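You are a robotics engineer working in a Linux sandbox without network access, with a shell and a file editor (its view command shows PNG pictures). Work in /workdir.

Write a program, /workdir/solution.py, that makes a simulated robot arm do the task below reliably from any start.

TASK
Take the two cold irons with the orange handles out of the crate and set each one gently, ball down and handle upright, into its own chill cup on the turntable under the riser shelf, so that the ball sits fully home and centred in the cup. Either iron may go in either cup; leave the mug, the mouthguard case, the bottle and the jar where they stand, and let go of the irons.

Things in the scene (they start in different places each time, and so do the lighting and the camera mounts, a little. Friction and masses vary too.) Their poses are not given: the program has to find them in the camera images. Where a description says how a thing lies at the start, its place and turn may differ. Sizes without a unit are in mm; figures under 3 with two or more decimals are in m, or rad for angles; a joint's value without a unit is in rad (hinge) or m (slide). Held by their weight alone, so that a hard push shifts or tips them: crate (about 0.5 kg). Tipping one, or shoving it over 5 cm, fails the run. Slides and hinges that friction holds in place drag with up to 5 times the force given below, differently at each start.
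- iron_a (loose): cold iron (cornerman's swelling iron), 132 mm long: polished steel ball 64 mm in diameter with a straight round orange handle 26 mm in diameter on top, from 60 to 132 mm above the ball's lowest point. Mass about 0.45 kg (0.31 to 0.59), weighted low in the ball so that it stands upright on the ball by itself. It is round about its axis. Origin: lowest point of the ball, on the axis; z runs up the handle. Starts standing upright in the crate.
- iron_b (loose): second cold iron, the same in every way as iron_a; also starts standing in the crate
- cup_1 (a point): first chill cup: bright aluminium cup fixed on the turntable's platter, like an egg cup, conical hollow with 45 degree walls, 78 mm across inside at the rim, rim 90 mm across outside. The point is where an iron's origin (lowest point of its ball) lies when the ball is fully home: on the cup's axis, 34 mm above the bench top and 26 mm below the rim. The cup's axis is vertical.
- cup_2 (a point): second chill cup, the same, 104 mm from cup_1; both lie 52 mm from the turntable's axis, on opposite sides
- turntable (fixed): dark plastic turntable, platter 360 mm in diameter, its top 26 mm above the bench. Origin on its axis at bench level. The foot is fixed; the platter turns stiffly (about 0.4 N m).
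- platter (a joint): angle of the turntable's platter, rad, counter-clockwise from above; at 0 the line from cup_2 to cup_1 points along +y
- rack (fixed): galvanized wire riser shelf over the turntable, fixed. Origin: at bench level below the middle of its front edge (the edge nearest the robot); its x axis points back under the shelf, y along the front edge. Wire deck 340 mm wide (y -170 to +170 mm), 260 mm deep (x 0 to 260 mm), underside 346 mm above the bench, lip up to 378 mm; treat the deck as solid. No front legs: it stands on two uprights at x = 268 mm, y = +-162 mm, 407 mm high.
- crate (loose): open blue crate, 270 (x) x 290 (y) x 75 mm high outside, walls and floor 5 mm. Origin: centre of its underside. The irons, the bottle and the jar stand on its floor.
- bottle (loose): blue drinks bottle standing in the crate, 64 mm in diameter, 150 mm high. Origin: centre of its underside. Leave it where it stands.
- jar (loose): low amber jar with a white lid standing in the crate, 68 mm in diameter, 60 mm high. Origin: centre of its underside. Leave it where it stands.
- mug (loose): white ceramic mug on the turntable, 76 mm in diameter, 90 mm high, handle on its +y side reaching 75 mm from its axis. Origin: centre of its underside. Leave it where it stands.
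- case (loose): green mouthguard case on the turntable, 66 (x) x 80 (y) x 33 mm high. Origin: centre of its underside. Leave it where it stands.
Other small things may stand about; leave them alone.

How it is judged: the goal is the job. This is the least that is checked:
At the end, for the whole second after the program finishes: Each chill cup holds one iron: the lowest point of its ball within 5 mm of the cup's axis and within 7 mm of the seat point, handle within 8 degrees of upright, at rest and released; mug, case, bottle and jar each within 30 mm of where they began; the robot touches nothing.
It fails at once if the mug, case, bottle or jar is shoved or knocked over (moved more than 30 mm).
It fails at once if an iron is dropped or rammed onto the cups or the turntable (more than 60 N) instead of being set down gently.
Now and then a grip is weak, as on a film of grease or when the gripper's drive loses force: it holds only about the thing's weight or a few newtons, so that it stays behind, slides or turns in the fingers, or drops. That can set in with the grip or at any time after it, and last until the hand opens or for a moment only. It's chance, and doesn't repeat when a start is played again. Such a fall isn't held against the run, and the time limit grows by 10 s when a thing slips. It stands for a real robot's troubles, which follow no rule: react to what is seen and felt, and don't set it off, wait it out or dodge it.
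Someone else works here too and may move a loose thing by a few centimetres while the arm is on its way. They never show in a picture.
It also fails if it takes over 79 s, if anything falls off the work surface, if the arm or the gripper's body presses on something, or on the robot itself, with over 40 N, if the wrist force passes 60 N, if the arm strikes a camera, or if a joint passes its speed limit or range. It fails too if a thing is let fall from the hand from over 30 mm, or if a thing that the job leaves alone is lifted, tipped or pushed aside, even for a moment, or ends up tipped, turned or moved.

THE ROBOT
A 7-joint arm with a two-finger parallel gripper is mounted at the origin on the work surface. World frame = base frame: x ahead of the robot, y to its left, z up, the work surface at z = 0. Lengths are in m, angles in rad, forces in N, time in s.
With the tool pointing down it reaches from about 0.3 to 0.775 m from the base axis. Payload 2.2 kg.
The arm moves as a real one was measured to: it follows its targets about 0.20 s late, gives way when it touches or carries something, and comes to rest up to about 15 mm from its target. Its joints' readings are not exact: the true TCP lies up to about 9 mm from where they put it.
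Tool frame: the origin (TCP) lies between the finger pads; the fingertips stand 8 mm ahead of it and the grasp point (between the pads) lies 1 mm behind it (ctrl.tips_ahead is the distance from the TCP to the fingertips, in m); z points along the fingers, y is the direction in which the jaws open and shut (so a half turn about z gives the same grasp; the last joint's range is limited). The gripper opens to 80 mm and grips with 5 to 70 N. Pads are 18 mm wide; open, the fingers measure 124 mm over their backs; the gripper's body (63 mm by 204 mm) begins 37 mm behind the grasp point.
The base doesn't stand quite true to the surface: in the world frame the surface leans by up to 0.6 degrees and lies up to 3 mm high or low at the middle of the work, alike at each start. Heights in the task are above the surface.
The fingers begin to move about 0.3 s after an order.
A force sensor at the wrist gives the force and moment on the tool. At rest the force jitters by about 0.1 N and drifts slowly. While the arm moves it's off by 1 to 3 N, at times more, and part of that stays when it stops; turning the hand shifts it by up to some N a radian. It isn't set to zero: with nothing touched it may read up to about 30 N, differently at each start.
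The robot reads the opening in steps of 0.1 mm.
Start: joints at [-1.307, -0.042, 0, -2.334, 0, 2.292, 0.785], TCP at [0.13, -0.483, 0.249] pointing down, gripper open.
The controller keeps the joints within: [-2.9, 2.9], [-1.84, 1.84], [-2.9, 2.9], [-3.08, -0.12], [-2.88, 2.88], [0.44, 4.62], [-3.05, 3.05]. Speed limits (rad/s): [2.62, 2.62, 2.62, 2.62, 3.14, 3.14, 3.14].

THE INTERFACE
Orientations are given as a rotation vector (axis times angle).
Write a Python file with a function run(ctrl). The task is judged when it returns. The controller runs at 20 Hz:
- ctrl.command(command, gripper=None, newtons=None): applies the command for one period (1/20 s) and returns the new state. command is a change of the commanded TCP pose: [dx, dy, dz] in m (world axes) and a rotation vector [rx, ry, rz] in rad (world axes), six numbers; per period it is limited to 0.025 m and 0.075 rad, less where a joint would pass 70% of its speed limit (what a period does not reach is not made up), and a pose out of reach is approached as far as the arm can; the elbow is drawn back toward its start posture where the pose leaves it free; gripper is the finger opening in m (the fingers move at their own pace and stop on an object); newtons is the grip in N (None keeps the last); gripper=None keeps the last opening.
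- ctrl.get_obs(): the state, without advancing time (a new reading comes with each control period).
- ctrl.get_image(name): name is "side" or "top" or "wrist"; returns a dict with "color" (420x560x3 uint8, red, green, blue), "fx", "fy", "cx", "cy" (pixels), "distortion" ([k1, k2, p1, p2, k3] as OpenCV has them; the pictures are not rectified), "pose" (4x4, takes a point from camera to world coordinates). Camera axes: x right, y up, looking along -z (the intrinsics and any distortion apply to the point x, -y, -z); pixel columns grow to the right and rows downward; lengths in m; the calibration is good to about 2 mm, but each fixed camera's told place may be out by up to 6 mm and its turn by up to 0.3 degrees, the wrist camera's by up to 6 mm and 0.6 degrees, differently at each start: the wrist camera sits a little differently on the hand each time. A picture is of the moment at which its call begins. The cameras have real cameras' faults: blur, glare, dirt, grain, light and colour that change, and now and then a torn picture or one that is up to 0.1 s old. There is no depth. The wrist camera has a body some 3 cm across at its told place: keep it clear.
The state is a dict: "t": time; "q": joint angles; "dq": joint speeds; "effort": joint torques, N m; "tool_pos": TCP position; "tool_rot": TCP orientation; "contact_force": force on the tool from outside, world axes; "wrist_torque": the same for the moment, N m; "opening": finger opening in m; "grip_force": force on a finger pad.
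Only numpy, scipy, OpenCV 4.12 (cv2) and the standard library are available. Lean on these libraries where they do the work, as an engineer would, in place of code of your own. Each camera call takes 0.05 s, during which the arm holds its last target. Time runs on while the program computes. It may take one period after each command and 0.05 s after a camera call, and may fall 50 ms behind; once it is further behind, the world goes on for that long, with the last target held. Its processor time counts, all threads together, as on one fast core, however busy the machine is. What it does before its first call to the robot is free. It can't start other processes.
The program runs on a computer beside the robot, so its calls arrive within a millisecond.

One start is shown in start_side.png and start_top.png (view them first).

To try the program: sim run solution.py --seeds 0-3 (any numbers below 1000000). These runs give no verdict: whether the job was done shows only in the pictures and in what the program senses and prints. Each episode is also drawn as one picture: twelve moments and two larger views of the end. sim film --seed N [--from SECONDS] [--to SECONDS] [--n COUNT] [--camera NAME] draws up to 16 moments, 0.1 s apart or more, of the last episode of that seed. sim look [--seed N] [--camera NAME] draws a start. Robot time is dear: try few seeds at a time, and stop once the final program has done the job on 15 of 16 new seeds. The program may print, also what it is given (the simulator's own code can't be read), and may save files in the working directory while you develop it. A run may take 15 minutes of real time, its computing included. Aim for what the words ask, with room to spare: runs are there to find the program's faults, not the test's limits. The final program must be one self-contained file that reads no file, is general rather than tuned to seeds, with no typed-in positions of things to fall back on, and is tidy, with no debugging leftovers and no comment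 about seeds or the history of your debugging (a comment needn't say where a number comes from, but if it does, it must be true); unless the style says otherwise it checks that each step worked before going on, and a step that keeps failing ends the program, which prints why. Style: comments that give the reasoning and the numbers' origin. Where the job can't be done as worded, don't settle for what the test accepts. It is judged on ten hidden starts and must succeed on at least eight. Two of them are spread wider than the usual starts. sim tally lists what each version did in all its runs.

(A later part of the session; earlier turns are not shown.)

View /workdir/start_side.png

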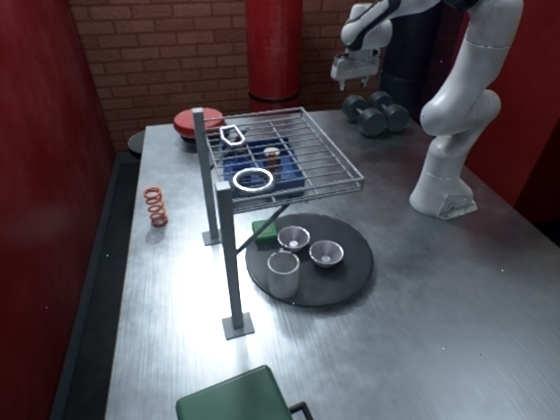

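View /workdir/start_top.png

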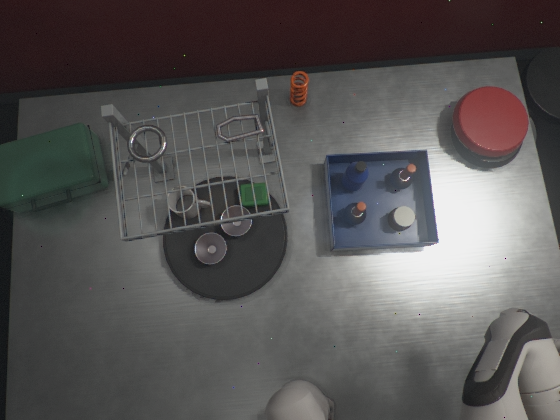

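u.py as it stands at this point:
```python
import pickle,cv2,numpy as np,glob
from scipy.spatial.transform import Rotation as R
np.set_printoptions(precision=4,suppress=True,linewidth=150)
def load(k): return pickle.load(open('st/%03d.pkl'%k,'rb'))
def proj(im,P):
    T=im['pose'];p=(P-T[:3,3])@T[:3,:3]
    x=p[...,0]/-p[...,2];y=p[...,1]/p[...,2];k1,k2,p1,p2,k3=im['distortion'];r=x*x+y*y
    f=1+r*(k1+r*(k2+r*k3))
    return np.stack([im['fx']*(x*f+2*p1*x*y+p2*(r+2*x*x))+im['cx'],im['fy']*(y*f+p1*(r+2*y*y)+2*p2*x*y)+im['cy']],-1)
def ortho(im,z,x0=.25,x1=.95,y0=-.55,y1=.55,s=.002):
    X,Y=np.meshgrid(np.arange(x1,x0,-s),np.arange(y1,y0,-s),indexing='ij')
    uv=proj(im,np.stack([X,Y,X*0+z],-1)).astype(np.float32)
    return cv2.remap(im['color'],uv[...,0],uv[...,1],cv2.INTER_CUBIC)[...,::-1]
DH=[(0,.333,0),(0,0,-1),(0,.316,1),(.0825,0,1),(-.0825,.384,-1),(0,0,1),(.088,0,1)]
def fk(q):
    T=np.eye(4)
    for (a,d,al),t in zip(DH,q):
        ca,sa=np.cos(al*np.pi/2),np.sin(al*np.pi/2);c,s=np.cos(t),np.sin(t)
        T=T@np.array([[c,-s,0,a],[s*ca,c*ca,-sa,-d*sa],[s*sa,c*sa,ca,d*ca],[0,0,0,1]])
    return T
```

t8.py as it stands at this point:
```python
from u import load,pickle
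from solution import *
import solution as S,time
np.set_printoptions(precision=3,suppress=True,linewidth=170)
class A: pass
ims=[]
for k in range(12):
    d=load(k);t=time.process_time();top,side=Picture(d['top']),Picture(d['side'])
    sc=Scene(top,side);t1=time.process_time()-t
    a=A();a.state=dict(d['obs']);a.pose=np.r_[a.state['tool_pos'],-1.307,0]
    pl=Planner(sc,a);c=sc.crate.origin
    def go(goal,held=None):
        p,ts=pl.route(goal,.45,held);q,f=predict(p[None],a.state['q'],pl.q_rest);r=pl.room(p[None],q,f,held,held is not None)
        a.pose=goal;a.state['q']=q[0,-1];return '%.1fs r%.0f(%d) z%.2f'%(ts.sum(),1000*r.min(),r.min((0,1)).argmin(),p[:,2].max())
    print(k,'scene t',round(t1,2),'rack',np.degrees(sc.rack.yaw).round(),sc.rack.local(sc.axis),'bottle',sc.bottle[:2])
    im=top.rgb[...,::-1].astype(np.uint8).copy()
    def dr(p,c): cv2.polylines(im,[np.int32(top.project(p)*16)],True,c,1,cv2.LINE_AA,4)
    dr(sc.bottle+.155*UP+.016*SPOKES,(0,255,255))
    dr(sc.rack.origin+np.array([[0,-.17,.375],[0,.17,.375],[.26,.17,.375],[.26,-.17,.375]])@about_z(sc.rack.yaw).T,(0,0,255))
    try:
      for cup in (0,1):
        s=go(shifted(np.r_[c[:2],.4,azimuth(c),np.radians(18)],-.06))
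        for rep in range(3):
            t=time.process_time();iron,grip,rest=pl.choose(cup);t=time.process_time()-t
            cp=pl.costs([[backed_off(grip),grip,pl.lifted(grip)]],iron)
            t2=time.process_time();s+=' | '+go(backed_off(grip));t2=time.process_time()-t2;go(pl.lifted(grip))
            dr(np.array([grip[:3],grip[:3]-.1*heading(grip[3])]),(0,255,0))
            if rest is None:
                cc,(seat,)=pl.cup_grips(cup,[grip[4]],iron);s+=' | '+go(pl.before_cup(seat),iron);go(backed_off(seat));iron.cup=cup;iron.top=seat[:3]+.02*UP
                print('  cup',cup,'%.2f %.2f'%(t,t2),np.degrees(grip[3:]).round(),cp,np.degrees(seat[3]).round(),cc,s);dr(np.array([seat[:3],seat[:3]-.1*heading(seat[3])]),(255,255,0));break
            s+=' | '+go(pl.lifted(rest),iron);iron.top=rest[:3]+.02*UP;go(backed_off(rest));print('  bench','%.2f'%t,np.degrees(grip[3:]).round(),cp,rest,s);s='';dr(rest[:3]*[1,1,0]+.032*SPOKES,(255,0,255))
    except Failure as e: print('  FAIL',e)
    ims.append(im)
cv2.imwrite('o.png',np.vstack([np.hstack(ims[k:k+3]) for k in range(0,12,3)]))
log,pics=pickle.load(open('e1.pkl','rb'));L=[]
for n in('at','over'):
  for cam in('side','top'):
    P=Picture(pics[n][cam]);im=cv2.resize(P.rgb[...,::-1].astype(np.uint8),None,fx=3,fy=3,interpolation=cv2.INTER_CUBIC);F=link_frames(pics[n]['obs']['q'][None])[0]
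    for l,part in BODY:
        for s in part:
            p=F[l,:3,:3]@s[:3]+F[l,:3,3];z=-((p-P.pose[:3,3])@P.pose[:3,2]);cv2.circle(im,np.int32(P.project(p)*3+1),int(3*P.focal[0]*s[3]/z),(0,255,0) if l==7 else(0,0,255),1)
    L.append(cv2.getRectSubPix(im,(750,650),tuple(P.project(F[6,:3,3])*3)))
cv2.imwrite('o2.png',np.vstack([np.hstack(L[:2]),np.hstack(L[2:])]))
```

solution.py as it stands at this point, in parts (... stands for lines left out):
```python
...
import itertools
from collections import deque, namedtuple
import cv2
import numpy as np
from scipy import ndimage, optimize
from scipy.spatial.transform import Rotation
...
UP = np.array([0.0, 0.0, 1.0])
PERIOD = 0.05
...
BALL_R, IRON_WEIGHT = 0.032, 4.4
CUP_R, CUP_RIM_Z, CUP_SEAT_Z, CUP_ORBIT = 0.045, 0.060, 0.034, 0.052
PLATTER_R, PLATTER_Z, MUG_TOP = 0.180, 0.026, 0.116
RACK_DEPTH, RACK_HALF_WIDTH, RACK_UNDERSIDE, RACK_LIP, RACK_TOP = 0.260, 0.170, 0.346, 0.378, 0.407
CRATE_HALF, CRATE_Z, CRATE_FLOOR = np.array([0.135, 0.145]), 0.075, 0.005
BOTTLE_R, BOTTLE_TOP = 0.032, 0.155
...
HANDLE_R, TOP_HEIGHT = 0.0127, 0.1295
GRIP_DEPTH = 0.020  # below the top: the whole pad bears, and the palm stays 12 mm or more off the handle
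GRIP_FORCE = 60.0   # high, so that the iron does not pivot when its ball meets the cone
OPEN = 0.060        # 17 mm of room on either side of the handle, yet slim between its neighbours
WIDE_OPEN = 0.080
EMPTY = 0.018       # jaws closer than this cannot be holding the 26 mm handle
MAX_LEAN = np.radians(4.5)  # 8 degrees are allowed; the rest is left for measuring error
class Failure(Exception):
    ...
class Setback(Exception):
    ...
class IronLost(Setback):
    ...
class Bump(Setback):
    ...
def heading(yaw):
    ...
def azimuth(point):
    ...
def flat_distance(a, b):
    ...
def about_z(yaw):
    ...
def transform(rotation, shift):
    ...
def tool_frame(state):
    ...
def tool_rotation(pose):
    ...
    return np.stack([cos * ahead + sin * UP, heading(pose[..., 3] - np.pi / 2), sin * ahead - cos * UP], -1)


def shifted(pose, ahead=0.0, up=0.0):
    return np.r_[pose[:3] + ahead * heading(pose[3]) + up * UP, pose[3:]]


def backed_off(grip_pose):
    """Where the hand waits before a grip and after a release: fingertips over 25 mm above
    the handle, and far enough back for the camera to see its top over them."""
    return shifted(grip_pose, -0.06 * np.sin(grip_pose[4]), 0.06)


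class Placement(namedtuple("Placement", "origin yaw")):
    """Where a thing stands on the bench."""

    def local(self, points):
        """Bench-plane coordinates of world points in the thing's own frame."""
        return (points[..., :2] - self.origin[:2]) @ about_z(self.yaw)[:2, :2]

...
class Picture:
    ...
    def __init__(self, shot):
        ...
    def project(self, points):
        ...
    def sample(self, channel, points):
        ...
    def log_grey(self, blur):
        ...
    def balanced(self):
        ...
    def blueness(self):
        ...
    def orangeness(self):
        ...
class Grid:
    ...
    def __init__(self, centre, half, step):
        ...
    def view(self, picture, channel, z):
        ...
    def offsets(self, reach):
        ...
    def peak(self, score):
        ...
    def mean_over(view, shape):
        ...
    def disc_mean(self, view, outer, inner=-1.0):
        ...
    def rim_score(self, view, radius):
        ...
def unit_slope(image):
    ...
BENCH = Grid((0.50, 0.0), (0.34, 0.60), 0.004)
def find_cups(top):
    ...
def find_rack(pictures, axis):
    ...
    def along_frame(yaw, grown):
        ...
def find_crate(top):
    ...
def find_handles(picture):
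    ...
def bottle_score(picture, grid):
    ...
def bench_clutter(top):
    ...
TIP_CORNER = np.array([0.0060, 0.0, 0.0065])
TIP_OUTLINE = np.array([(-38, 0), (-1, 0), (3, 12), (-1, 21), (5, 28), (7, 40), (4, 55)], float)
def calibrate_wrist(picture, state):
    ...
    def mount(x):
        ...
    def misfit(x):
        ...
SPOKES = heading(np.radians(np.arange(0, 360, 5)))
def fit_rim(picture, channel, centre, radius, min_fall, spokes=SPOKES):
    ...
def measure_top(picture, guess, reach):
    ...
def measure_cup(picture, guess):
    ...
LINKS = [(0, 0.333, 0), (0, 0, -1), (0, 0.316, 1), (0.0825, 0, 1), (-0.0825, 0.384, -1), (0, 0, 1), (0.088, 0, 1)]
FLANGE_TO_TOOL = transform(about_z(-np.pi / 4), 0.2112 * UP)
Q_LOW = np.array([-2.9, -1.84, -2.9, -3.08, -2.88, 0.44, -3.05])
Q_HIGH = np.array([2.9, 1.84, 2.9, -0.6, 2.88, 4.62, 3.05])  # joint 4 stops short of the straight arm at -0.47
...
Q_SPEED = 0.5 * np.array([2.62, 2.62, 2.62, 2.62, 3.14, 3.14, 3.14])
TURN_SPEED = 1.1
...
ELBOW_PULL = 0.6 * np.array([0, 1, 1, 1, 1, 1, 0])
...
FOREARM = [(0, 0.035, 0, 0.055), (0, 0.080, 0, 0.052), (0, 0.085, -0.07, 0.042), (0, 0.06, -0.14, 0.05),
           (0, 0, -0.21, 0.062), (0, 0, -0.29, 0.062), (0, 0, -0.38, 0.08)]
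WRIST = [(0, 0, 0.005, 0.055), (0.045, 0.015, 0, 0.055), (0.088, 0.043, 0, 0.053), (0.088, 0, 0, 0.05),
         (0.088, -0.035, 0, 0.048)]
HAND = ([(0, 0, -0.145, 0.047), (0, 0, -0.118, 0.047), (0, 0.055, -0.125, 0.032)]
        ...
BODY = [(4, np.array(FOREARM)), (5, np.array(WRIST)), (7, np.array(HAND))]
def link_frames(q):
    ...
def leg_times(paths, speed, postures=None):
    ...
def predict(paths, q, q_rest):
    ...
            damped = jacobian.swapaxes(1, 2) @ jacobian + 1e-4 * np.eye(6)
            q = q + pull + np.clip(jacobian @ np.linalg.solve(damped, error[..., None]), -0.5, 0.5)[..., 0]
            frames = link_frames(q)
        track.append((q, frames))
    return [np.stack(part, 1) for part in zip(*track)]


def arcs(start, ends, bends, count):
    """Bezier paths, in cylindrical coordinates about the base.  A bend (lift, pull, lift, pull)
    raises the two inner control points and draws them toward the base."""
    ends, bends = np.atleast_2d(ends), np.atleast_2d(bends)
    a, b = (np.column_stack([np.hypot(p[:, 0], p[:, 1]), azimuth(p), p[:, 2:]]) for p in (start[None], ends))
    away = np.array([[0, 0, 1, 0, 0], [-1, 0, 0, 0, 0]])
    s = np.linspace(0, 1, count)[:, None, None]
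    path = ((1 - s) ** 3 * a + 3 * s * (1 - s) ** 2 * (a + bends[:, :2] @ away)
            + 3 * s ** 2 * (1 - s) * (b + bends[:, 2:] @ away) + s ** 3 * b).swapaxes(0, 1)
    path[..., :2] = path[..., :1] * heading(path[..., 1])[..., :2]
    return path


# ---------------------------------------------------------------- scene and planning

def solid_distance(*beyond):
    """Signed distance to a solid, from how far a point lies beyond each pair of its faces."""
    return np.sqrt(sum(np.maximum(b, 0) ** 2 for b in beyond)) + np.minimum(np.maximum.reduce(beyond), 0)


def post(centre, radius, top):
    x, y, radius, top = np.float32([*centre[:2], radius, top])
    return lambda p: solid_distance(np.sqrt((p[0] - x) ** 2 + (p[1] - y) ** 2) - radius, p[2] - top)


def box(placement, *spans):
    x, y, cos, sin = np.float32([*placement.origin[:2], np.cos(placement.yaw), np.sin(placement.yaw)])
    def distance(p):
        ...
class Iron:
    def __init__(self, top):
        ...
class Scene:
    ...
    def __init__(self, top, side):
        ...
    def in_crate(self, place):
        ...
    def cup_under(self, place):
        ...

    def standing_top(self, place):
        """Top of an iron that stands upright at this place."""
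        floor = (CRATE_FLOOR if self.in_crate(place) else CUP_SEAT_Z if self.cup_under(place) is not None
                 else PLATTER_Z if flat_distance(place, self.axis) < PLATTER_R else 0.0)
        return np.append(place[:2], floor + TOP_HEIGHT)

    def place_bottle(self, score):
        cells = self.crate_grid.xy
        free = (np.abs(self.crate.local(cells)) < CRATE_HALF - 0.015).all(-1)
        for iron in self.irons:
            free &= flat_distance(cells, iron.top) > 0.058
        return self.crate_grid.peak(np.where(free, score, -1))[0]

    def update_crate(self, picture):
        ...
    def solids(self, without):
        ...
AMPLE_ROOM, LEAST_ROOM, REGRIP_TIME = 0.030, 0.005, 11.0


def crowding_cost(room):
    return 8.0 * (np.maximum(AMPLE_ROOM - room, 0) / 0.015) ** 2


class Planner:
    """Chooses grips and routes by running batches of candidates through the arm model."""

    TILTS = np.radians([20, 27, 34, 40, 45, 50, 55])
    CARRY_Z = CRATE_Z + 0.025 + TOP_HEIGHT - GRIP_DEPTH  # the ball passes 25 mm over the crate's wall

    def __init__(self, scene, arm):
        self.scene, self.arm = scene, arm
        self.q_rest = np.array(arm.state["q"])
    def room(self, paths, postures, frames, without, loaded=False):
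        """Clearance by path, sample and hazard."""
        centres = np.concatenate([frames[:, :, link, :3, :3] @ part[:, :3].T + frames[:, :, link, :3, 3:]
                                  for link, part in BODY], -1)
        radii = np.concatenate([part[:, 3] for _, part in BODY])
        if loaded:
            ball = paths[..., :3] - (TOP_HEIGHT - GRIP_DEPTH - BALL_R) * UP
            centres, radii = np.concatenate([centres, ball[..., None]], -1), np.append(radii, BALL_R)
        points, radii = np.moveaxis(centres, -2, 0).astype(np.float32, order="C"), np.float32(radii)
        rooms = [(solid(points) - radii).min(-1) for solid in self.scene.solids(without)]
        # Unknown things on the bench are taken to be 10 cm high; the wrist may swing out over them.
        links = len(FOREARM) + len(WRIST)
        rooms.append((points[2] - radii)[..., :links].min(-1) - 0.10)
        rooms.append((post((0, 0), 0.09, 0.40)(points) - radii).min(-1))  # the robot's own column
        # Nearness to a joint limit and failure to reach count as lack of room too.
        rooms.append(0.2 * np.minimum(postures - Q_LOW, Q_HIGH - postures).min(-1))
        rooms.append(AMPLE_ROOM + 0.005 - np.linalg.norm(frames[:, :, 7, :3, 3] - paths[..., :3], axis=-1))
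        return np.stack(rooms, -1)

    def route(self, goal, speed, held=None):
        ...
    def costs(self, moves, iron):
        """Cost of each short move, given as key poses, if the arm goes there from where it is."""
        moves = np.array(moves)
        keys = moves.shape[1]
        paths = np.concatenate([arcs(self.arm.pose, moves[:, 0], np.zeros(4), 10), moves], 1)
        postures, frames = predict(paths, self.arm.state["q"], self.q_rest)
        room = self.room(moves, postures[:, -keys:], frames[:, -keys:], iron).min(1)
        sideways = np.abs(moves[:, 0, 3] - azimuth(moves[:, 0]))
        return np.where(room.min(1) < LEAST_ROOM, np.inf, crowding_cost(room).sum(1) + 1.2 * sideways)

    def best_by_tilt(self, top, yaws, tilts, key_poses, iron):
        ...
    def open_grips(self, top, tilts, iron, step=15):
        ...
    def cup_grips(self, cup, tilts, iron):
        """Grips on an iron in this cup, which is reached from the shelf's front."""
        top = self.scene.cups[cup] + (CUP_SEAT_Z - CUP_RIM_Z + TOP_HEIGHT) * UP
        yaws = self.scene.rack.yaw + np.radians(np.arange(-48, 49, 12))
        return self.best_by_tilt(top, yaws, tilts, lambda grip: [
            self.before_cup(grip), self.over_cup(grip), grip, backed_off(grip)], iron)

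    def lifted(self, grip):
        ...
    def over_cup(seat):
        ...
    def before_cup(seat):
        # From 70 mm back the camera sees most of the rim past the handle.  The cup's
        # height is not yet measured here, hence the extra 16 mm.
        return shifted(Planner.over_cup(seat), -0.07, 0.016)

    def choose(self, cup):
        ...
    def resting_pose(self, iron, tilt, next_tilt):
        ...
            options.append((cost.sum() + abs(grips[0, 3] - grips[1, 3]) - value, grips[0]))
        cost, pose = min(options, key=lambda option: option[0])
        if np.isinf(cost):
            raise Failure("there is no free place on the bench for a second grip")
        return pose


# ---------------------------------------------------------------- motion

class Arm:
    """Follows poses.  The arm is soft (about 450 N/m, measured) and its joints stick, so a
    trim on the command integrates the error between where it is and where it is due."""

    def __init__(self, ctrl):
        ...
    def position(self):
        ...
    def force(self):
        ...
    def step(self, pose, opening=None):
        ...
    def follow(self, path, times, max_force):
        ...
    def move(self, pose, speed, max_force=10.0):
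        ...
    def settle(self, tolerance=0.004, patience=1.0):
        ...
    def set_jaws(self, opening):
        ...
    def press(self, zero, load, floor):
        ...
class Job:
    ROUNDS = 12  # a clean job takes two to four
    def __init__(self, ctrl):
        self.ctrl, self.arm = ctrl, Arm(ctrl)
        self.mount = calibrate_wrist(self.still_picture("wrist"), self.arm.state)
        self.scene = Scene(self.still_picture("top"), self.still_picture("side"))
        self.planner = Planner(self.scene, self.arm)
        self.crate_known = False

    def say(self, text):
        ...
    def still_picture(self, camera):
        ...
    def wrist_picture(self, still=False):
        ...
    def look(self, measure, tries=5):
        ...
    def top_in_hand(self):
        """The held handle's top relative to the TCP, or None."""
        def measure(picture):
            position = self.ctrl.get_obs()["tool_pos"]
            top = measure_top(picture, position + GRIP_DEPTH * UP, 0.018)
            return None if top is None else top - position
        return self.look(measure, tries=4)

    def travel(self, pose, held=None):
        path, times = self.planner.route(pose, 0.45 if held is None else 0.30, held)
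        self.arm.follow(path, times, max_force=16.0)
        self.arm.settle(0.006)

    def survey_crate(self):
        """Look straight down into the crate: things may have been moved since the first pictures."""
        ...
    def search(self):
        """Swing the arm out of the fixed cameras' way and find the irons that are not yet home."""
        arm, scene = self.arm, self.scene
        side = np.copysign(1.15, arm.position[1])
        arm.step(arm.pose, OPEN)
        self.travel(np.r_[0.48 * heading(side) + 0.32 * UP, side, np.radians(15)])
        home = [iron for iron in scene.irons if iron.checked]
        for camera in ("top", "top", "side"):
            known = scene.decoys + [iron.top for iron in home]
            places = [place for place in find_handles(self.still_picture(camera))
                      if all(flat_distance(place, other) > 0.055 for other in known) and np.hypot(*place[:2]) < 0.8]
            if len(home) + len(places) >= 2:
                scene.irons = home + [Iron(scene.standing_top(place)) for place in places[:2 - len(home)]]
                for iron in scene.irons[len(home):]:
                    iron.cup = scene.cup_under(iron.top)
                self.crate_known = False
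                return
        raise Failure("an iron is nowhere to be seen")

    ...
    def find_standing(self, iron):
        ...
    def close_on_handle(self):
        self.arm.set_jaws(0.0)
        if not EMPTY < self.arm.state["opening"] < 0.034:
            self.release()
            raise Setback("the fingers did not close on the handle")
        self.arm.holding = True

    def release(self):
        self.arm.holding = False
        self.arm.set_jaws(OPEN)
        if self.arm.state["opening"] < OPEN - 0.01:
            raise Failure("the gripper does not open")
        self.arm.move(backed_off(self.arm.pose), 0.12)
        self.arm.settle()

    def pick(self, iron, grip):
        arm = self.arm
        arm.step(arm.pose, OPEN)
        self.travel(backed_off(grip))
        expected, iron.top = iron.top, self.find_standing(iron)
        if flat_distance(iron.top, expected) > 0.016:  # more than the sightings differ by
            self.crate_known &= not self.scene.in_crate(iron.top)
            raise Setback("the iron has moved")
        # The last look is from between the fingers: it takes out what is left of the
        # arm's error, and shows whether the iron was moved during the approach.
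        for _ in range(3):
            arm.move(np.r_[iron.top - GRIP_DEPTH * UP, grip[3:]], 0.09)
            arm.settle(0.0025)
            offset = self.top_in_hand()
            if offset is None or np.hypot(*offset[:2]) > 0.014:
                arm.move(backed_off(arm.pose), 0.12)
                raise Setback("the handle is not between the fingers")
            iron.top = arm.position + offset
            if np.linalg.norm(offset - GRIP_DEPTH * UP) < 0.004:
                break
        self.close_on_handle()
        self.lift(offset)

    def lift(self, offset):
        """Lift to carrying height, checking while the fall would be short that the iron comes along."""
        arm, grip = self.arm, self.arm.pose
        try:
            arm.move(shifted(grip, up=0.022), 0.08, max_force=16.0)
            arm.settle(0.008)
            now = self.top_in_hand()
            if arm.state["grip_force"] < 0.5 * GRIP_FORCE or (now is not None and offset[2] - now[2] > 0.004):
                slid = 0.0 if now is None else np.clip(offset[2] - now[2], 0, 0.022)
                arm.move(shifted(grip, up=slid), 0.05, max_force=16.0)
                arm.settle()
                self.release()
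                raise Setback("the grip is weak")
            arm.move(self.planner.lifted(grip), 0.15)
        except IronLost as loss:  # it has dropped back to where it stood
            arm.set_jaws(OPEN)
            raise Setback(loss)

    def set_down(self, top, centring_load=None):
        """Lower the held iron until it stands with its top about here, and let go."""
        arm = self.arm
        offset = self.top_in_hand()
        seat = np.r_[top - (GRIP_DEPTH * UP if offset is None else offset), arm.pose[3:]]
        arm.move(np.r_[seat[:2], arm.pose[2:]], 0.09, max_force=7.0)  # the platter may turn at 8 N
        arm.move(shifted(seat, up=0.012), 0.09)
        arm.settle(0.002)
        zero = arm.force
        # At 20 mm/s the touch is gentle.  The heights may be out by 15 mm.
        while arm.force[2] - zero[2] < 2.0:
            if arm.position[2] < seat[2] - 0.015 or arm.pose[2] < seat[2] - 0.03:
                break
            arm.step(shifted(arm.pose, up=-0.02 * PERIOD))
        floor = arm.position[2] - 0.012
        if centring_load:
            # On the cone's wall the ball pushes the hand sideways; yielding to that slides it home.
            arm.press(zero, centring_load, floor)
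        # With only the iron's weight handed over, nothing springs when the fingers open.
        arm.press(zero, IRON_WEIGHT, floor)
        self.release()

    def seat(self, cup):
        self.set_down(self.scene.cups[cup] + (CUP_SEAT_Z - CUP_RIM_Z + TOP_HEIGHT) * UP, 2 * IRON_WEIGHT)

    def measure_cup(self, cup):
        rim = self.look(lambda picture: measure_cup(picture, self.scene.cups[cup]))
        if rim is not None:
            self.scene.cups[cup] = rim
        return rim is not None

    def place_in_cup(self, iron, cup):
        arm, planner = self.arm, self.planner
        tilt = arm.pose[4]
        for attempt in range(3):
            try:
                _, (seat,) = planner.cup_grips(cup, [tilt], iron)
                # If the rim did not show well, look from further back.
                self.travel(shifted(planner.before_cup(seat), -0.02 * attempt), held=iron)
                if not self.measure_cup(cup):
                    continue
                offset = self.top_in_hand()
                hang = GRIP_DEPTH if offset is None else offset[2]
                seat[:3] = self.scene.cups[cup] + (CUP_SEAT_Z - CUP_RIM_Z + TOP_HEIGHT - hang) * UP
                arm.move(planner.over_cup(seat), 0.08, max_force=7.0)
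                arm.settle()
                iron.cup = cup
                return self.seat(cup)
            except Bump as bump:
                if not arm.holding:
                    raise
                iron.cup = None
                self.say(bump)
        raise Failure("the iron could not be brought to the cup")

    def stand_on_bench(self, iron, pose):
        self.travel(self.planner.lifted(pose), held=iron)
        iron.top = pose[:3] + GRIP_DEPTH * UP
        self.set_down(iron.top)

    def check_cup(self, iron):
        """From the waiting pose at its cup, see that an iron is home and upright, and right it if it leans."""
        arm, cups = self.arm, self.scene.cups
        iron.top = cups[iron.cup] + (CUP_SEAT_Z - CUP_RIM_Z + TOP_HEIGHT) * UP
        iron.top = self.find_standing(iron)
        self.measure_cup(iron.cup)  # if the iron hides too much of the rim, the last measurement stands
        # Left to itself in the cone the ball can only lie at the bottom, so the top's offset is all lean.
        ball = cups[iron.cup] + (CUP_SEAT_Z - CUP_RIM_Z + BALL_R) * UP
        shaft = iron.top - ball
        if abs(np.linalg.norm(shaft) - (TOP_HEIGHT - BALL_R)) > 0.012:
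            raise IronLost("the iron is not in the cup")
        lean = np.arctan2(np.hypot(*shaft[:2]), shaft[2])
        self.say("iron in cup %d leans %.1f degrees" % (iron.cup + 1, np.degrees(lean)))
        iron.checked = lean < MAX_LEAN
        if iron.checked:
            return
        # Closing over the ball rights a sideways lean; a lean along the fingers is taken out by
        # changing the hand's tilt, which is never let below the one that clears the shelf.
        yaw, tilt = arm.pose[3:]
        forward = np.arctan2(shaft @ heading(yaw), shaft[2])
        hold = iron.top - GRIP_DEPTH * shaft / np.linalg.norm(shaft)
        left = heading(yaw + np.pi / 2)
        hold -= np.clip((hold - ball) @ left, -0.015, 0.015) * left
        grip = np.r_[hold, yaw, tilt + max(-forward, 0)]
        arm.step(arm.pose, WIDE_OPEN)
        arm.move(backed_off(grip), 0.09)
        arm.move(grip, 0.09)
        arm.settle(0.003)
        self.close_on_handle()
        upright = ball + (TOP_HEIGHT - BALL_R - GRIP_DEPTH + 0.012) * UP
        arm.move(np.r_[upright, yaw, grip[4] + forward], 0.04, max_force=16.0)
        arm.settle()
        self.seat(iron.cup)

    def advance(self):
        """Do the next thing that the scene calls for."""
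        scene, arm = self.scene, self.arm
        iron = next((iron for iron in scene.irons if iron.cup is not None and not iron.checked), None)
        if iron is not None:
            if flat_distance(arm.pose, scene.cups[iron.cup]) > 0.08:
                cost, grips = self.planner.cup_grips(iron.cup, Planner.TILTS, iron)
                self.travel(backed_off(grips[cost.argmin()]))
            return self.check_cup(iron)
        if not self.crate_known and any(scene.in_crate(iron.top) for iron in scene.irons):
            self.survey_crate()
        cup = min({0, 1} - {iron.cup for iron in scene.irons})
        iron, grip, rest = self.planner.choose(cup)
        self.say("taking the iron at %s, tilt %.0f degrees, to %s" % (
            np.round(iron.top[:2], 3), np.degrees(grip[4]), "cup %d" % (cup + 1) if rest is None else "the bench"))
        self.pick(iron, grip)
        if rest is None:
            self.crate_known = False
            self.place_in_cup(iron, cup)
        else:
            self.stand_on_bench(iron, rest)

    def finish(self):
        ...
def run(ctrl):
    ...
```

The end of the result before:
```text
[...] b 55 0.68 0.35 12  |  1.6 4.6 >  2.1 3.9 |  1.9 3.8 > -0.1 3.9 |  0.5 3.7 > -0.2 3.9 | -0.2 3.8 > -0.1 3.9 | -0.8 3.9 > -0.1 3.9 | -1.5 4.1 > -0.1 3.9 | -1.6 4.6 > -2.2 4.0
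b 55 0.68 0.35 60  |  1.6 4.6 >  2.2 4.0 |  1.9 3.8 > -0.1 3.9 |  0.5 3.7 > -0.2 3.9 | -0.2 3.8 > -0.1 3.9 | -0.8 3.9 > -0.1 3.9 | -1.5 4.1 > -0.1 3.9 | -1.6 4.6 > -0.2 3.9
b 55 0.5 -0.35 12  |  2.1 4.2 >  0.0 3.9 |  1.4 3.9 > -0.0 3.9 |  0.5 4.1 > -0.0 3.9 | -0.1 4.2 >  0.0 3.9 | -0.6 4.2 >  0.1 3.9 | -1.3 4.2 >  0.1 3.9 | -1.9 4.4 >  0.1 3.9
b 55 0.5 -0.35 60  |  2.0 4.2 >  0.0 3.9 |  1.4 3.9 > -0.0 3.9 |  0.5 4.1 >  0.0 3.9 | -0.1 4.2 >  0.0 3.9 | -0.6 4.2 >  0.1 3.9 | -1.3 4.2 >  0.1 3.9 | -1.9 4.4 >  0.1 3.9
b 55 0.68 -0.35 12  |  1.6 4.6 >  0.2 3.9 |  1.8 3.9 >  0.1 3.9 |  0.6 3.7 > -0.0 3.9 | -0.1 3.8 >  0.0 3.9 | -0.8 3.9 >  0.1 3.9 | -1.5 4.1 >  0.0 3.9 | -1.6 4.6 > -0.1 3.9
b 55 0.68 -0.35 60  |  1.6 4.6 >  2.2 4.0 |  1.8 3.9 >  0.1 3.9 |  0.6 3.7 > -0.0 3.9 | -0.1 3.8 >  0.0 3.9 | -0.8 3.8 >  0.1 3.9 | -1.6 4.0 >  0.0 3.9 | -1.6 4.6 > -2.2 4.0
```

```bash
cd /workdir; python3 - <<'E'
s=open('solution.py').read()
def rep(a,b):
    global s
    assert s.count(a)==1,a
    s=s.replace(a,b)
a=s.index('def arcs(');b=s.index('# ---------------------------------------------------------------- scene and')
s=s[:a]+'''def arcs(start, ends, bends, count):
    """Bezier paths, in cylindrical coordinates about the base.  A bend (lift, pull, lift, pull)
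    raises the two inner control points and draws them toward the base."""
    ends, bends = np.atleast_2d(ends), np.atleast_2d(bends)
    a, b = (np.column_stack([np.hypot(p[:, 0], p[:, 1]), azimuth(p), p[:, 2], p[:, 3] - azimuth(p), p[:, 4]])
            for p in (start[None], ends))
    away = np.array([[0, 0, 1, 0, 0], [-1, 0, 0, 0, 0]])
    s = np.linspace(0, 1, count)[:, None, None]
    path = ((1 - s) ** 3 * a + 3 * s * (1 - s) ** 2 * (a + bends[:, :2] @ away)
            + 3 * s ** 2 * (1 - s) * (b + bends[:, 2:] @ away) + s ** 3 * b)
    # Near 40 degrees of tilt the forearm lines up with the tool.  If the hand is turned aside just
    # then, joint 5 rolls over and the wrist's housing ends up on top, too high for the shelf.
    # So a large change of tilt goes in thirds: point away from the base, tilt, turn aside.
    first, second, third = np.clip(3 * s[..., 0] - np.arange(3)[:, None, None], 0, 1)
    in_thirds = np.stack([a[:, 3] * (1 - first) + b[:, 3] * third, a[:, 4] + (b[:, 4] - a[:, 4]) * second], -1)
    path[..., 3:] = np.where(np.abs(b - a)[:, 4:] > np.radians(20), in_thirds, path[..., 3:])
    path[..., 3] += path[..., 1]
    path[..., :2] = path[..., :1] * heading(path[..., 1])[..., :2]
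    return path.swapaxes(0, 1)


'''+s[b:]
rep('TILTS = np.radians([20, 27, 34, 40, 45, 50, 55])','''# Steep grips for a crowded crate, flat ones for the shelf, and none where the wrist is singular.
    TILTS = np.radians([20, 27, 50, 55, 60])''')
rep('np.zeros(4), 10)','np.zeros(4), 16)')
rep('''self.before_cup(grip), self.over_cup(grip), grip, backed_off(grip)], iron)''','''self.before_cup(grip), self.over_cup(grip), grip], iron)''')
rep('''        yaws = self.scene.rack.yaw + np.radians(np.arange(-48, 49, 12))
''','''        yaws = self.scene.rack.yaw + np.radians(np.arange(-50, 51, 10))
''')
rep('''height is not yet measured here, hence the extra 16 mm.
        return shifted(Planner.over_cup(seat), -0.07, 0.016)''','''height is not yet measured here, hence the extra 14 mm.
        return shifted(Planner.over_cup(seat), -0.07, 0.014)''')
rep('''are taken to be 10 cm high; the wrist may swing out over them.''','''are taken to be 75 mm high; the wrist may swing out over them.''')
rep('.min(-1) - 0.10)','.min(-1) - 0.075)')
rep('''    def release(self):
''','''    def release(self, retreat=backed_off):
''')
rep('''        self.arm.move(backed_off(self.arm.pose), 0.12)
        self.arm.settle()

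    def pick''','''        self.arm.move(retreat(self.arm.pose), 0.12)
        self.arm.settle()

    def pick''')
rep('def set_down(self, top, centring_load=None):','def set_down(self, top, in_cup):')
rep('if centring_load:','if in_cup:')
rep('arm.press(zero, centring_load, floor)','arm.press(zero, 2 * IRON_WEIGHT, floor)')
rep('''        arm.press(zero, IRON_WEIGHT, floor)
        self.release()''','''        arm.press(zero, IRON_WEIGHT, floor)
        self.release(Planner.before_cup if in_cup else backed_off)''')
rep('''    def seat(self, cup):
        self.set_down(self.scene.cups[cup] + (CUP_SEAT_Z - CUP_RIM_Z + TOP_HEIGHT) * UP, 2 * IRON_WEIGHT)

''','')
rep('return self.seat(cup)','return self.set_down(self.scene.seated_top(cup), in_cup=True)')
rep('self.seat(iron.cup)','self.set_down(self.scene.seated_top(iron.cup), in_cup=True)')
rep('self.set_down(iron.top)','self.set_down(iron.top, in_cup=False)')
rep('top = self.scene.cups[cup] + (CUP_SEAT_Z - CUP_RIM_Z + TOP_HEIGHT) * UP','top = self.scene.seated_top(cup)')
rep('self.scene.cups[cup] + (CUP_SEAT_Z - CUP_RIM_Z + TOP_HEIGHT - hang) * UP','self.scene.seated_top(cup) - hang * UP')
rep('iron.top = cups[iron.cup] + (CUP_SEAT_Z - CUP_RIM_Z + TOP_HEIGHT) * UP','iron.top = scene.seated_top(iron.cup)')
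rep('arm, cups = self.arm, self.scene.cups','arm, scene = self.arm, self.scene')
rep('ball = cups[iron.cup] + (CUP_SEAT_Z - CUP_RIM_Z + BALL_R) * UP','ball = scene.seated_top(iron.cup) - (TOP_HEIGHT - BALL_R) * UP')
rep('''    def place_bottle(''','''    def seated_top(self, cup):
        return self.cups[cup] + (CUP_SEAT_Z - CUP_RIM_Z + TOP_HEIGHT) * UP

    def place_bottle(''')
rep('arm.move(backed_off(grip), 0.09)','arm.move(Planner.before_cup(grip), 0.09)')
rep('self.travel(backed_off(grips[cost.argmin()]))','self.travel(Planner.before_cup(grips[cost.argmin()]))')
rep('scene.cups[iron.cup]) > 0.08','scene.cups[iron.cup]) > 0.10')
rep('''            self.crate_known = False
            self.place_in_cup''','''            self.place_in_cup''')
open('solution.py','w').write(s)
t=open('t8.py').read()
t=t.replace("        s=go(shifted(np.r_[c[:2],.4,azimuth(c),np.radians(18)],-.06))","        s=go(shifted(np.r_[c[:2],.4,azimuth(c),np.radians(18)],-.06)) if cup==0 else ''").replace("go(backed_off(seat));","").replace("return '%.1fs r%.0f(%d) z%.2f'%(ts.sum(),1000*r.min(),r.min((0,1)).argmin(),p[:,2].max())","return '%.1fs r%.0f(%d) z%.2f q%s'%(ts.sum(),1000*r.min(),r.min((0,1)).argmin(),p[:,2].max(),q[0,-1,3:6].round(1))")
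open('t8.py','w').write(t)
E
OMP_NUM_THREADS=1 python3 t8.py; cat > t11.py <<'E'
from u import *
from scipy.optimize import least_squares as ls
d=load(0)
def tri(a,b):
    f=ls(lambda p:np.r_[proj(d['top'],p)-a,proj(d['side'],p)-b],[.6,.4,.1]);print(f.x,f.fun)
tri([500,143],[210,119]);tri([96,104],[178,400]);tri([104,158],[266,363]);tri([313,81],[162,193])
E
python3 t11.py
```

```text
0 scene t 0.55 rack -3.0 [0.015 0.017] bottle [ 0.494 -0.163]
  cup 0 0.10 0.07 [-17.  50.] [0.391] 27.0 [6.314] 1.3s r35(14) z0.40 q[-2.4  0.2  2.3] | 1.3s r31(13) z0.40 q[-2.9  0.6  4. ] | 0.8s r25(1) z0.24 q[-2.4 -0.2  3.7]
  cup 1 0.07 0.07 [18. 20.] [0.83] -3.0 [1.68]  | 1.4s r30(7) z0.20 q[-2.3  0.3  2.8] | 1.7s r23(0) z0.24 q[-2.2 -0.9  2.5]
1 scene t 0.44 rack -15.0 [0.026 0.011] bottle [ 0.445 -0.217]
  cup 0 0.08 0.05 [-59.  55.] [1.084] -15.0 [1.145] 1.1s r35(14) z0.40 q[-2.3  0.1  2.3] | 1.8s r35(14) z0.40 q[-2.4  1.5  4.1] | 0.8s r25(1) z0.24 q[-2.4  1.1  3.9]
  cup 1 0.05 0.05 [46. 50.] [5.343] -15.0 [0.82]  | 2.1s r30(9) z0.20 q[-1.6 -1.9  4.2] | 2.7s r25(1) z0.25 q[-2.   1.6  3.9]
2 scene t 0.39 rack -1.0 [ 0.02  -0.008] bottle [0.644 0.131]
  cup 0 0.08 0.05 [23. 50.] [0.039] -1.0 [5.578] 2.0s r35(14) z0.42 q[-2.1  0.   2.3] | 1.0s r35(14) z0.40 q[-2.7  0.1  3.8] | 1.0s r25(1) z0.24 q[-2.4 -0.8  3.7]
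  cup 1 0.05 0.05 [-24.  55.] [1.072] -21.0 [0.104]  | 1.8s r35(14) z0.21 q[-1.6  1.7  4. ] | 1.8s r25(1) z0.25 q[-2.5 -0.3  3.9]
3 scene t 0.44 rack 13.0 [ 0.02  -0.004] bottle [0.702 0.284]
  cup 0 0.07 0.06 [14. 50.] [0.043] 3.0 [6.512] 1.9s r35(14) z0.42 q[-2.   0.   2.3] | 1.1s r34(14) z0.41 q[-2.6  0.1  3.8] | 1.1s r25(1) z0.25 q[-2.2 -1.2  3.7]
  cup 1 0.05 0.06 [25. 50.] [0.044] -17.0 [0.291]  | 1.2s r33(4) z0.20 q[-2.4  0.1  3.7] | 1.4s r25(1) z0.25 q[-2.4 -0.7  3.7]
4 scene t 0.4 rack -9.0 [ 0.02  -0.001] bottle [ 0.538 -0.186]
  cup 0 0.08 0.05 [-14.  50.] [0.379] 1.0 [0.394] 1.0s r35(14) z0.40 q[-2.4  0.1  2.3] | 1.5s r35(14) z0.40 q[-2.8 -0.7  4. ] | 1.1s r25(1) z0.27 q[-2.5  0.5  3.7]
  cup 1 0.05 0.06 [30. 50.] [1.386] -19.0 [0.832]  | 1.9s r35(14) z0.21 q[-1.4 -2.   4.2] | 3.1s r25(1) z0.32 q[-2.2  0.7  3.1]
5 scene t 0.43 rack 11.0 [0.017 0.005] bottle [0.459 0.033]
  cup 0 0.07 0.05 [-29.  55.] [1.072] -29.0 [6.412] 1.6s r35(14) z0.40 q[-2.4  0.2  2.3] | 2.0s r35(14) z0.43 q[-2.1  1.6  4.1] | 1.8s r14(4) z0.32 q[-2.5 -0.3  3.9]
  cup 1 0.05 0.06 [21. 27.] [2.195] -29.0 [2.39]  | 1.4s r23(6) z0.20 q[-2.5  0.   3.1] | 1.1s r7(4) z0.21 q[-2.7  0.6  3.1]
6 scene t 0.39 rack 17.0 [0.023 0.006] bottle [0.668 0.338]
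  cup 0 0.07 0.05 [24. 50.] [0.041] 7.0 [0.737] 2.0s r35(14) z0.42 q[-2.1  0.   2.3] | 1.0s r34(14) z0.40 q[-2.6  0.1  3.8] | 1.1s r25(1) z0.25 q[-2.6 -1.   3.9]
  FAIL there is no clear way to [ 0.51 -0.28  0.2   0.47  0.87]
7 scene t 0.4 rack 28.0 [ 0.026 -0.019] bottle [ 0.47  -0.059]
  cup 0 0.08 0.05 [23. 50.] [1.074] 28.0 [5.979] 1.2s r35(14) z0.40 q[-2.4  0.2  2.3] | 2.1s r35(14) z0.40 q[-2.3 -1.5  4.1] | 2.1s r11(4) z0.32 q[-2.9  0.4  4. ]
  cup 1 0.06 0.07 [97. 60.] [6.117] 68.0 [1.095]  | 2.2s r20(0) z0.20 q[-1.6 -0.2  1.7] | 1.0s r25(1) z0.29 q[-2.8  0.7  3. ]
8 scene t 0.49 rack -0.0 [0.032 0.012] bottle [ 0.503 -0.283]
  cup 0 0.09 0.07 [-34.  50.] [0.39] 10.0 [0.316] 1.1s r35(14) z0.40 q[-2.3  0.1  2.3] | 1.2s r35(14) z0.40 q[-2.8  0.6  3.9] | 0.8s r25(1) z0.25 q[-2.8  0.4  3.9]
  bench 0.21 [ 8. 20.] [0.989] [ 0.336 -0.328  0.11  -0.773  0.349]  | 1.4s r29(4) z0.20 q[-2.1  0.2  2.7] | 1.0s r25(1) z0.30 q[-2.7  0.1  2.9]
  cup 1 0.07 0.07 [-29.  50.] [0.348] -10.0 [0.861]  | 1.1s r21(13) z0.17 q[-2.9 -0.6  4.1] | 1.7s r26(2) z0.24 q[-2.2  1.4  4.1]
9 scene t 0.48 rack 7.0 [ 0.019 -0.006] bottle [0.481 0.141]
  cup 0 0.09 0.06 [-17.  50.] [1.068] 7.0 [0.762] 1.8s r35(14) z0.42 q[-2.4  0.2  2.3] | 1.8s r35(14) z0.40 q[-2.4  1.5  4.1] | 2.0s r25(1) z0.32 q[-2.7  0.3  3.5]
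  FAIL there is no clear way to [ 0.25 -0.29  0.21  0.24  0.35]
10 scene t 0.5 rack 6.0 [ 0.015 -0.014] bottle [0.585 0.047]
  cup 0 0.09 0.06 [22. 50.] [0.367] -24.0 [6.33] 1.6s r35(14) z0.40 q[-2.4  0.2  2.3] | 1.6s r12(13) z0.40 q[-2.9 -0.7  4.1] | 0.9s r25(1) z0.24 q[-2.4 -0.5  3.7]
  cup 1 0.06 0.06 [19. 27.] [0.01] -34.0 [0.224]  | 1.2s r30(9) z0.20 q[-2.9  0.1  3.3] | 1.1s r25(1) z0.24 q[-2.6 -0.6  3.1]
11 scene t 0.47 rack 4.0 [0.012 0.003] bottle [ 0.58  -0.058]
  cup 0 0.10 0.04 [27. 50.] [1.056] 4.0 [1.128] 1.3s r35(14) z0.40 q[-2.1  0.1  2.3] | 2.1s r35(14) z0.40 q[-1.6 -1.9  3.9] | 2.3s r14(4) z0.32 q[-2.9 -0.1  3.7]
  FAIL the hand cannot reach an iron
[ 0.7452 -0.6298  0.0832] [-0.137   0.6246 -0.8806 -0.3691]
[0.8329 0.5473 0.0811] [-0.6326  2.092  -1.3042 -0.4178]
[0.6651 0.5045 0.0839] [-1.0676  2.6899 -1.9597 -0.4602]
[ 0.9064 -0.086   0.1065] [-0.512   2.693  -2.673  -1.1792]
```

```bash
cd /workdir; python3 - <<'E'
s=open('solution.py').read()
def rep(a,b):
    global s
    assert s.count(a)==1,a
    s=s.replace(a,b)
a=s.index('def arcs(');b=s.index('    # Near 40 degrees of tilt')
s=s[:a]+'''def arcs(starts, ends, count, bends=np.zeros((1, 2, 5))):
    """Bezier paths in cylindrical coordinates about the base: radius, azimuth, height, yaw from
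    the radial, tilt.  The bends shift the two inner control points off the two ends."""
    a, b = (np.column_stack([np.hypot(p[:, 0], p[:, 1]), azimuth(p), p[:, 2], p[:, 3] - azimuth(p), p[:, 4]])
            for p in (np.atleast_2d(starts), np.atleast_2d(ends)))
    s = np.linspace(0, 1, count)[:, None, None]
    path = ((1 - s) ** 3 * a + 3 * s * (1 - s) ** 2 * (a + bends[:, 0])
            + 3 * s ** 2 * (1 - s) * (b + bends[:, 1]) + s ** 3 * b)
'''+s[b:]
a=s.index('class Planner:');b=s.index('# ---------------------------------------------------------------- motion')
s=s[:a]+'''# The key poses of the short straight moves at either end of a route.

def at_stand(grip):
    """Taking an iron that stands in the open: wait, grip, lift."""
    return np.array([backed_off(grip), grip, lifted(grip)])


def at_cup(seat):
    return np.array([before_cup(seat), over_cup(seat), seat])


def backed_off(grip):
    # The fingertips are over 25 mm above the handle, and the camera sees its top over them.
    return shifted(grip, -0.06 * np.sin(grip[4]), 0.06)


def lifted(grip):
    # The ball is 25 mm above the crate's wall.
    return np.r_[grip[:2], CRATE_Z + 0.025 + TOP_HEIGHT - GRIP_DEPTH, grip[3:]]


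def over_cup(seat):
    # The ball clears the rim by 12 mm.
    return shifted(seat, up=CUP_RIM_Z - CUP_SEAT_Z + 0.012)


def before_cup(seat):
    # From 70 mm back the camera sees most of the rim past the handle.  The cup's
    # height is not yet measured here, hence the extra 14 mm.
    return shifted(over_cup(seat), -0.07, 0.014)


class Planner:
    """Chooses grips and routes by running batches of candidates through the arm model."""

    # Steep grips for a crowded crate, flat ones for the shelf, and none where the wrist is singular.
    TILTS = np.radians([20, 27, 50, 55, 60])

    def __init__(self, scene, arm):
        self.scene, self.arm = scene, arm
        self.q_rest = np.array(arm.state["q"])
        self.random = np.random.default_rng(0)

    def room(self, paths, postures, frames, without, loaded=False):
        """Clearance by path, sample and hazard.  If loaded, the iron's ball counts as part of the hand."""
        centres = np.concatenate([frames[:, :, link, :3, :3] @ part[:, :3].T + frames[:, :, link, :3, 3:]
                                  for link, part in BODY], -1)
        radii = np.concatenate([part[:, 3] for _, part in BODY])
        if loaded:
            ball = paths[..., :3] - (TOP_HEIGHT - GRIP_DEPTH - BALL_R) * UP
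            centres, radii = np.concatenate([centres, ball[..., None]], -1), np.append(radii, BALL_R)
        points, radii = np.moveaxis(centres, -2, 0).astype(np.float32, order="C"), np.float32(radii)
        rooms = [(solid(points) - radii).min(-1) for solid in self.scene.solids(without)]
        # The wrist may swing out over other things on the bench; those in the pictures are about 8 cm high.
        links = len(FOREARM) + len(WRIST)
        rooms.append((points[2] - radii)[..., :links].min(-1) - 0.08)
        rooms.append((post((0, 0), 0.09, 0.40)(points) - radii).min(-1))  # the robot's own column
        # Nearness to a joint limit (0.2 rad count as ample) and failure to reach are lack of room too.
        rooms.append(0.15 * np.minimum(postures - Q_LOW, Q_HIGH - postures).min(-1))
        rooms.append(AMPLE_ROOM + 0.01 - np.linalg.norm(frames[:, :, 7, :3, 3] - paths[..., :3], axis=-1))
        return np.stack(rooms, -1)

    def route(self, keys, speed, held=None, target=None):
        """An arc to the first key pose that also leaves the arm in a good posture for the other
        keys, at which it handles the target iron; and the time for each leg of the arc."""
        count = 28
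        # Begin with plain lifts and pulls toward the base; if all are tight, search around the best.
        plain = [(-pull, 0, lift, 0, 0) for lift, pull in [(0, 0), (0.07, 0), (0.2, 0), (0, 0.13), (0.1, 0.13), (0.1, 0.26)]]
        bends = np.array(list(itertools.product(plain, repeat=2)))
        for spread in (1.0, 0.7, 0.5, 0.3, 0.2):
            paths = arcs(self.arm.pose, keys[0], count, bends)
            whole = np.concatenate([paths, np.tile(keys, (len(paths), 1, 1))], 1)
            postures, frames = predict(whole, self.arm.state["q"], self.q_rest)
            room = self.room(paths, postures[:, :count], frames[:, :count], held, loaded=held is not None)
            later = self.room(whole[:, count:], postures[:, count:], frames[:, count:], target).min(1)
            times = leg_times(paths, speed, postures[:, :count])
            cost = times.sum(1) + (crowding_cost(room.min(1)) + crowding_cost(room).mean(1) + crowding_cost(later)).sum(1)
            if held is not None:
                cost += 15 * paths[..., 2].max(1)  # carry low: should the grip fail, the fall is short
            best = np.argmin(cost)
            # The ends are given; what counts is how much tighter than they the way between is.
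            tightest, ends = room[best].min(0), room[best, [0, -1]].min(0)
            if (tightest > np.minimum(ends - 0.003, 0.022)).all() and later[best].min() > 0.012:
                break
            parents = bends[np.argsort(cost)[:4]].repeat(11, 0)
            bends = np.concatenate([bends[[best]], parents + self.random.normal(
                0, spread * np.array([0.12, 0.25, 0.10, 0.6, 0]), parents.shape)])
        if (tightest < np.minimum(ends - 0.003, LEAST_ROOM)).any():
            raise Failure("there is no clear way to %s" % np.round(keys[0], 2))
        return paths[best], times[best]

    def costs(self, visits, iron):
        """Cost of the room at each of a batch of visits (key poses), for one batch after another.
        The ways between them are run through only for the posture they lead to."""
        pieces, start = [], self.arm.pose
        for keys in visits:
            pieces += [arcs(start, keys[:, 0], 16), keys]
            start = keys[:, -1]
        paths = np.concatenate(pieces, 1)
        postures, frames = predict(paths, self.arm.state["q"], self.q_rest)
        costs = []
        for keys, end in zip(visits, np.cumsum([piece.shape[1] for piece in pieces])[1::2]):
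            span = slice(end - keys.shape[1], end)
            room = self.room(keys, postures[:, span], frames[:, span], iron).min(1)
            aside = keys[:, 0, 3] - azimuth(keys[:, 0])  # turning aside takes time and strains the wrist
            costs.append(np.where(room.min(1) < LEAST_ROOM, np.inf, crowding_cost(room).sum(1) + 1.5 * aside ** 2))
        return costs

    @staticmethod
    def grips(top, yaws, tilts):
        return np.array([[*(top - GRIP_DEPTH * UP), yaw, tilt] for tilt in tilts for yaw in yaws])

    def seats(self, cup, tilts, iron):
        """For each tilt, the best pose in which to hold an iron in this cup, and its cost."""
        yaws = self.scene.rack.yaw + np.radians(np.arange(-50, 51, 10))
        seats = self.grips(self.scene.seated_top(cup), yaws, tilts)
        cost = self.costs([np.array([at_cup(seat) for seat in seats])], iron)[0].reshape(len(tilts), -1)
        return seats.reshape(len(tilts), -1, 5)[np.arange(len(tilts)), cost.argmin(1)], cost.min(1)

    def choose(self, cup):
        """The next iron, its grip, and the pose in which to let go of it on the bench (None: go to the cup)."""
        seats, seat_costs = self.seats(cup, self.TILTS, None)
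        if np.isinf(seat_costs.min()):
            raise Failure("the hand cannot reach the cup")
        turns = np.radians(np.arange(-96, 97, 12))
        cup_visits = np.array([at_cup(seat) for seat in seats]).repeat(len(turns), 0)
        options = []
        for iron in self.scene.irons:
            if iron.cup is None:
                grips = self.grips(iron.top, azimuth(iron.top) + turns, self.TILTS)
                picking, placing = self.costs([np.array([at_stand(grip) for grip in grips]), cup_visits], iron)
                for cost, regrip in ((picking + placing, False), (picking + seat_costs.min() + REGRIP_TIME, True)):
                    options.append((cost.min(), iron, grips[cost.argmin()], regrip))
        cost, iron, grip, regrip = min(options, key=lambda option: option[0])
        if np.isinf(cost):
            raise Failure("the hand cannot reach an iron")
        return iron, grip, self.resting_pose(iron, grip, seats[seat_costs.argmin()]) if regrip else None

    def resting_pose(self, iron, grip, seat):
        """A pose that stands the iron on bare bench, where it can be taken again for the given seat."""
        scene, cells = self.scene, BENCH.xy
        outside = np.linalg.norm(np.maximum(np.abs(scene.crate.local(cells)) - CRATE_HALF, 0), axis=-1)
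        radius = np.linalg.norm(cells, axis=-1)
        # Keep well off the crate and the platter, at radii where the hand tilts freely.
        free = ((outside > 0.08) & (flat_distance(cells, scene.axis) > PLATTER_R + 0.07)
                & (radius > 0.42) & (radius < 0.62) & (scene.rack.local(cells)[..., 0] < 0))
        detour = 2 * flat_distance(cells, iron.top) + flat_distance(cells, scene.axis)
        merit = np.where(free, -4 * detour - 100 * np.maximum(scene.clutter - 0.04, 0), -np.inf)
        options = []
        for _ in range(8):
            place, value = BENCH.peak(merit)
            merit[flat_distance(cells, place) < 0.07] = -np.inf
            for turn in np.radians(np.arange(-60, 61, 20)):
                options.append((-value, *self.grips(place + TOP_HEIGHT * UP, [azimuth(place) + turn], [grip[4], seat[4]])))
        visits = [[(at_stand(grip), at_stand(down)[::-1], at_stand(again), at_cup(seat))[i] for _, down, again in options]
                  for i in range(4)]
        cost = sum(self.costs(np.array(visits), iron)[1:]) + [option[0] for option in options]
        if np.isinf(cost.min()):
            raise Failure("there is no free place on the bench for a second grip")
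        return options[cost.argmin()][1]


'''+s[b:]
a=s.index('def backed_off(grip_pose)');b=s.index('class Placement')
s=s[:a]+s[b:]
rep('''    def travel(self, pose, held=None):
        path, times = self.planner.route(pose, 0.45 if held is None else 0.30, held)''','''    def travel(self, keys, target=None):
        """Go to the first key pose, ready to handle the target iron at the others."""
        held = target if self.arm.holding else None
        path, times = self.planner.route(np.atleast_2d(keys), 0.45 if held is None else 0.30, held, target)''')
rep('self.travel(backed_off(grip))','self.travel(at_stand(grip), iron)')
rep('''_, (seat,) = planner.cup_grips(cup, [tilt], iron)''','''(seat,), _ = self.planner.seats(cup, [tilt], iron)''')
rep('''self.travel(shifted(planner.before_cup(seat), -0.02 * attempt), held=iron)''','''self.travel([shifted(before_cup(seat), -0.02 * attempt), *at_cup(seat)], iron)''')
rep('arm, planner = self.arm, self.planner','arm = self.arm')
rep('self.travel(self.planner.lifted(pose), held=iron)','self.travel(at_stand(pose)[::-1], iron)')
rep('''cost, grips = self.planner.cup_grips(iron.cup, Planner.TILTS, iron)
                self.travel(Planner.before_cup(grips[cost.argmin()]))''','''seats, costs = self.planner.seats(iron.cup, Planner.TILTS, iron)
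                self.travel(at_cup(seats[costs.argmin()]), iron)''')
s=s.replace('self.planner.lifted','lifted').replace('planner.over_cup','over_cup').replace('Planner.before_cup','before_cup')
open('solution.py','w').write(s)
E
cat > t8.py <<'E'
from u import load,pickle,glob
from solution import *
import time,sys
np.set_printoptions(precision=2,suppress=True,linewidth=250)
class A: pass
ims=[]
names='bottle crate cups rear deck up up'.split()
def nm(i,n): return (names+['iron']*(n-11)+['floor','col','joint','reach'])[i]
def trial(sc,d,verbose=True):
    a=A();a.state=dict(d['obs']);a.pose=np.r_[a.state['tool_pos'],-1.307,0]
    pl=Planner(sc,a);c=sc.crate.origin;W=[1,''];nb=0
    def go(keys,target=None,held=None):
        keys=np.atleast_2d(keys);t=time.process_time();p,ts=pl.route(keys,.45 if held is None else .3,held,target);t=time.process_time()-t
        q,f=predict(p[None],a.state['q'],pl.q_rest);r=pl.room(p[None],q,f,held,held is not None)
        q2,f2=predict(keys[None],q[0,-1],pl.q_rest);r2=pl.room(keys[None],q2,f2,target).min((0,1));r=r.min((0,1));r2[3]=max(r2[3],.03)
        for x in(r,r2):
            if x.min()<W[0]:W[:]=x.min(),nm(x.argmin(),len(x))
        a.pose=keys[-1];a.state['q']=q2[0,-1];return '[c%.2f %.1fs %.0f%s z%.2f %.0f%s q%s]'%(t,ts.sum(),1000*r.min(),nm(r.argmin(),len(r)),p[:,2].max(),1000*r2.min(),nm(r2.argmin(),len(r2)),q[0,-1,3:6].round(1))
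    try:
      go(shifted(np.r_[c[:2],.4,azimuth(c),np.radians(18)],-.06))
      for cup in (0,1):
        for rep in range(4):
            t=time.process_time();iron,grip,rest=pl.choose(cup);t=time.process_time()-t
            s='  cup%d c%.2f %s '%(cup,t,np.degrees([grip[3]-azimuth(grip),grip[4]]).round())+go(at_stand(grip),iron)
            if rest is None:
                (seat,),cc=pl.seats(cup,[grip[4]],iron);s+=go([*at_cup(seat),before_cup(seat)],iron,iron);iron.cup=cup;iron.top=seat[:3]+.02*UP
                if verbose:print(s,np.degrees(seat[3]-azimuth(seat)).round())
                break
            s+=go(at_stand(rest)[::-1],iron,iron);iron.top=rest[:3]+.02*UP;nb+=1
            if verbose:print(s,'BENCH',rest)
    except Failure as e: return 'FAIL',str(e),nb
    return round(W[0]*1000),W[1],nb
if __name__=='__main__':
  for k in range(12):
    d=load(k);sc=Scene(Picture(d['top']),Picture(d['side']))
    if k==2: sc.bottle=np.array([.67,.34,0])
    print(k);print('  ==',trial(sc,d))
E
OMP_NUM_THREADS=1 python3 t8.py
```

```text
0
Traceback (most recent call last):
  File "/workdir/t8.py", line 37, in <module>
    print(k);print('  ==',trial(sc,d))
                          ~~~~~^^^^^^
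  File "/workdir/t8.py", line 24, in trial
    s='  cup%d c%.2f %s '%(cup,t,np.degrees([grip[3]-azimuth(grip),grip[4]]).round())+go(at_stand(grip),iron)
                                                                                      ~~^^^^^^^^^^^^^^^^^^^^^
  File "/workdir/t8.py", line 13, in go
    keys=np.atleast_2d(keys);t=time.process_time();p,ts=pl.route(keys,.45 if held is None else .3,held,target);t=time.process_time()-t
                                                        ~~~~~~~~^^^^^^^^^^^^^^^^^^^^^^^^^^^^^^^^^^^^^^^^^^^^^^
  File "/workdir/solution.py", line 667, in route
    cost = times.sum(1) + (crowding_cost(room.min(1)) + crowding_cost(room).mean(1) + crowding_cost(later)).sum(1)
                           ~~~~~~~~~~~~~~~~~~~~~~~~~~~~~~~~~~~~~~~~~~~~~~~~~~~~~~~~~^~~~~~~~~~~~~~~~~~~~~~
ValueError: operands could not be broadcast together with shapes (36,15) (36,13)
```

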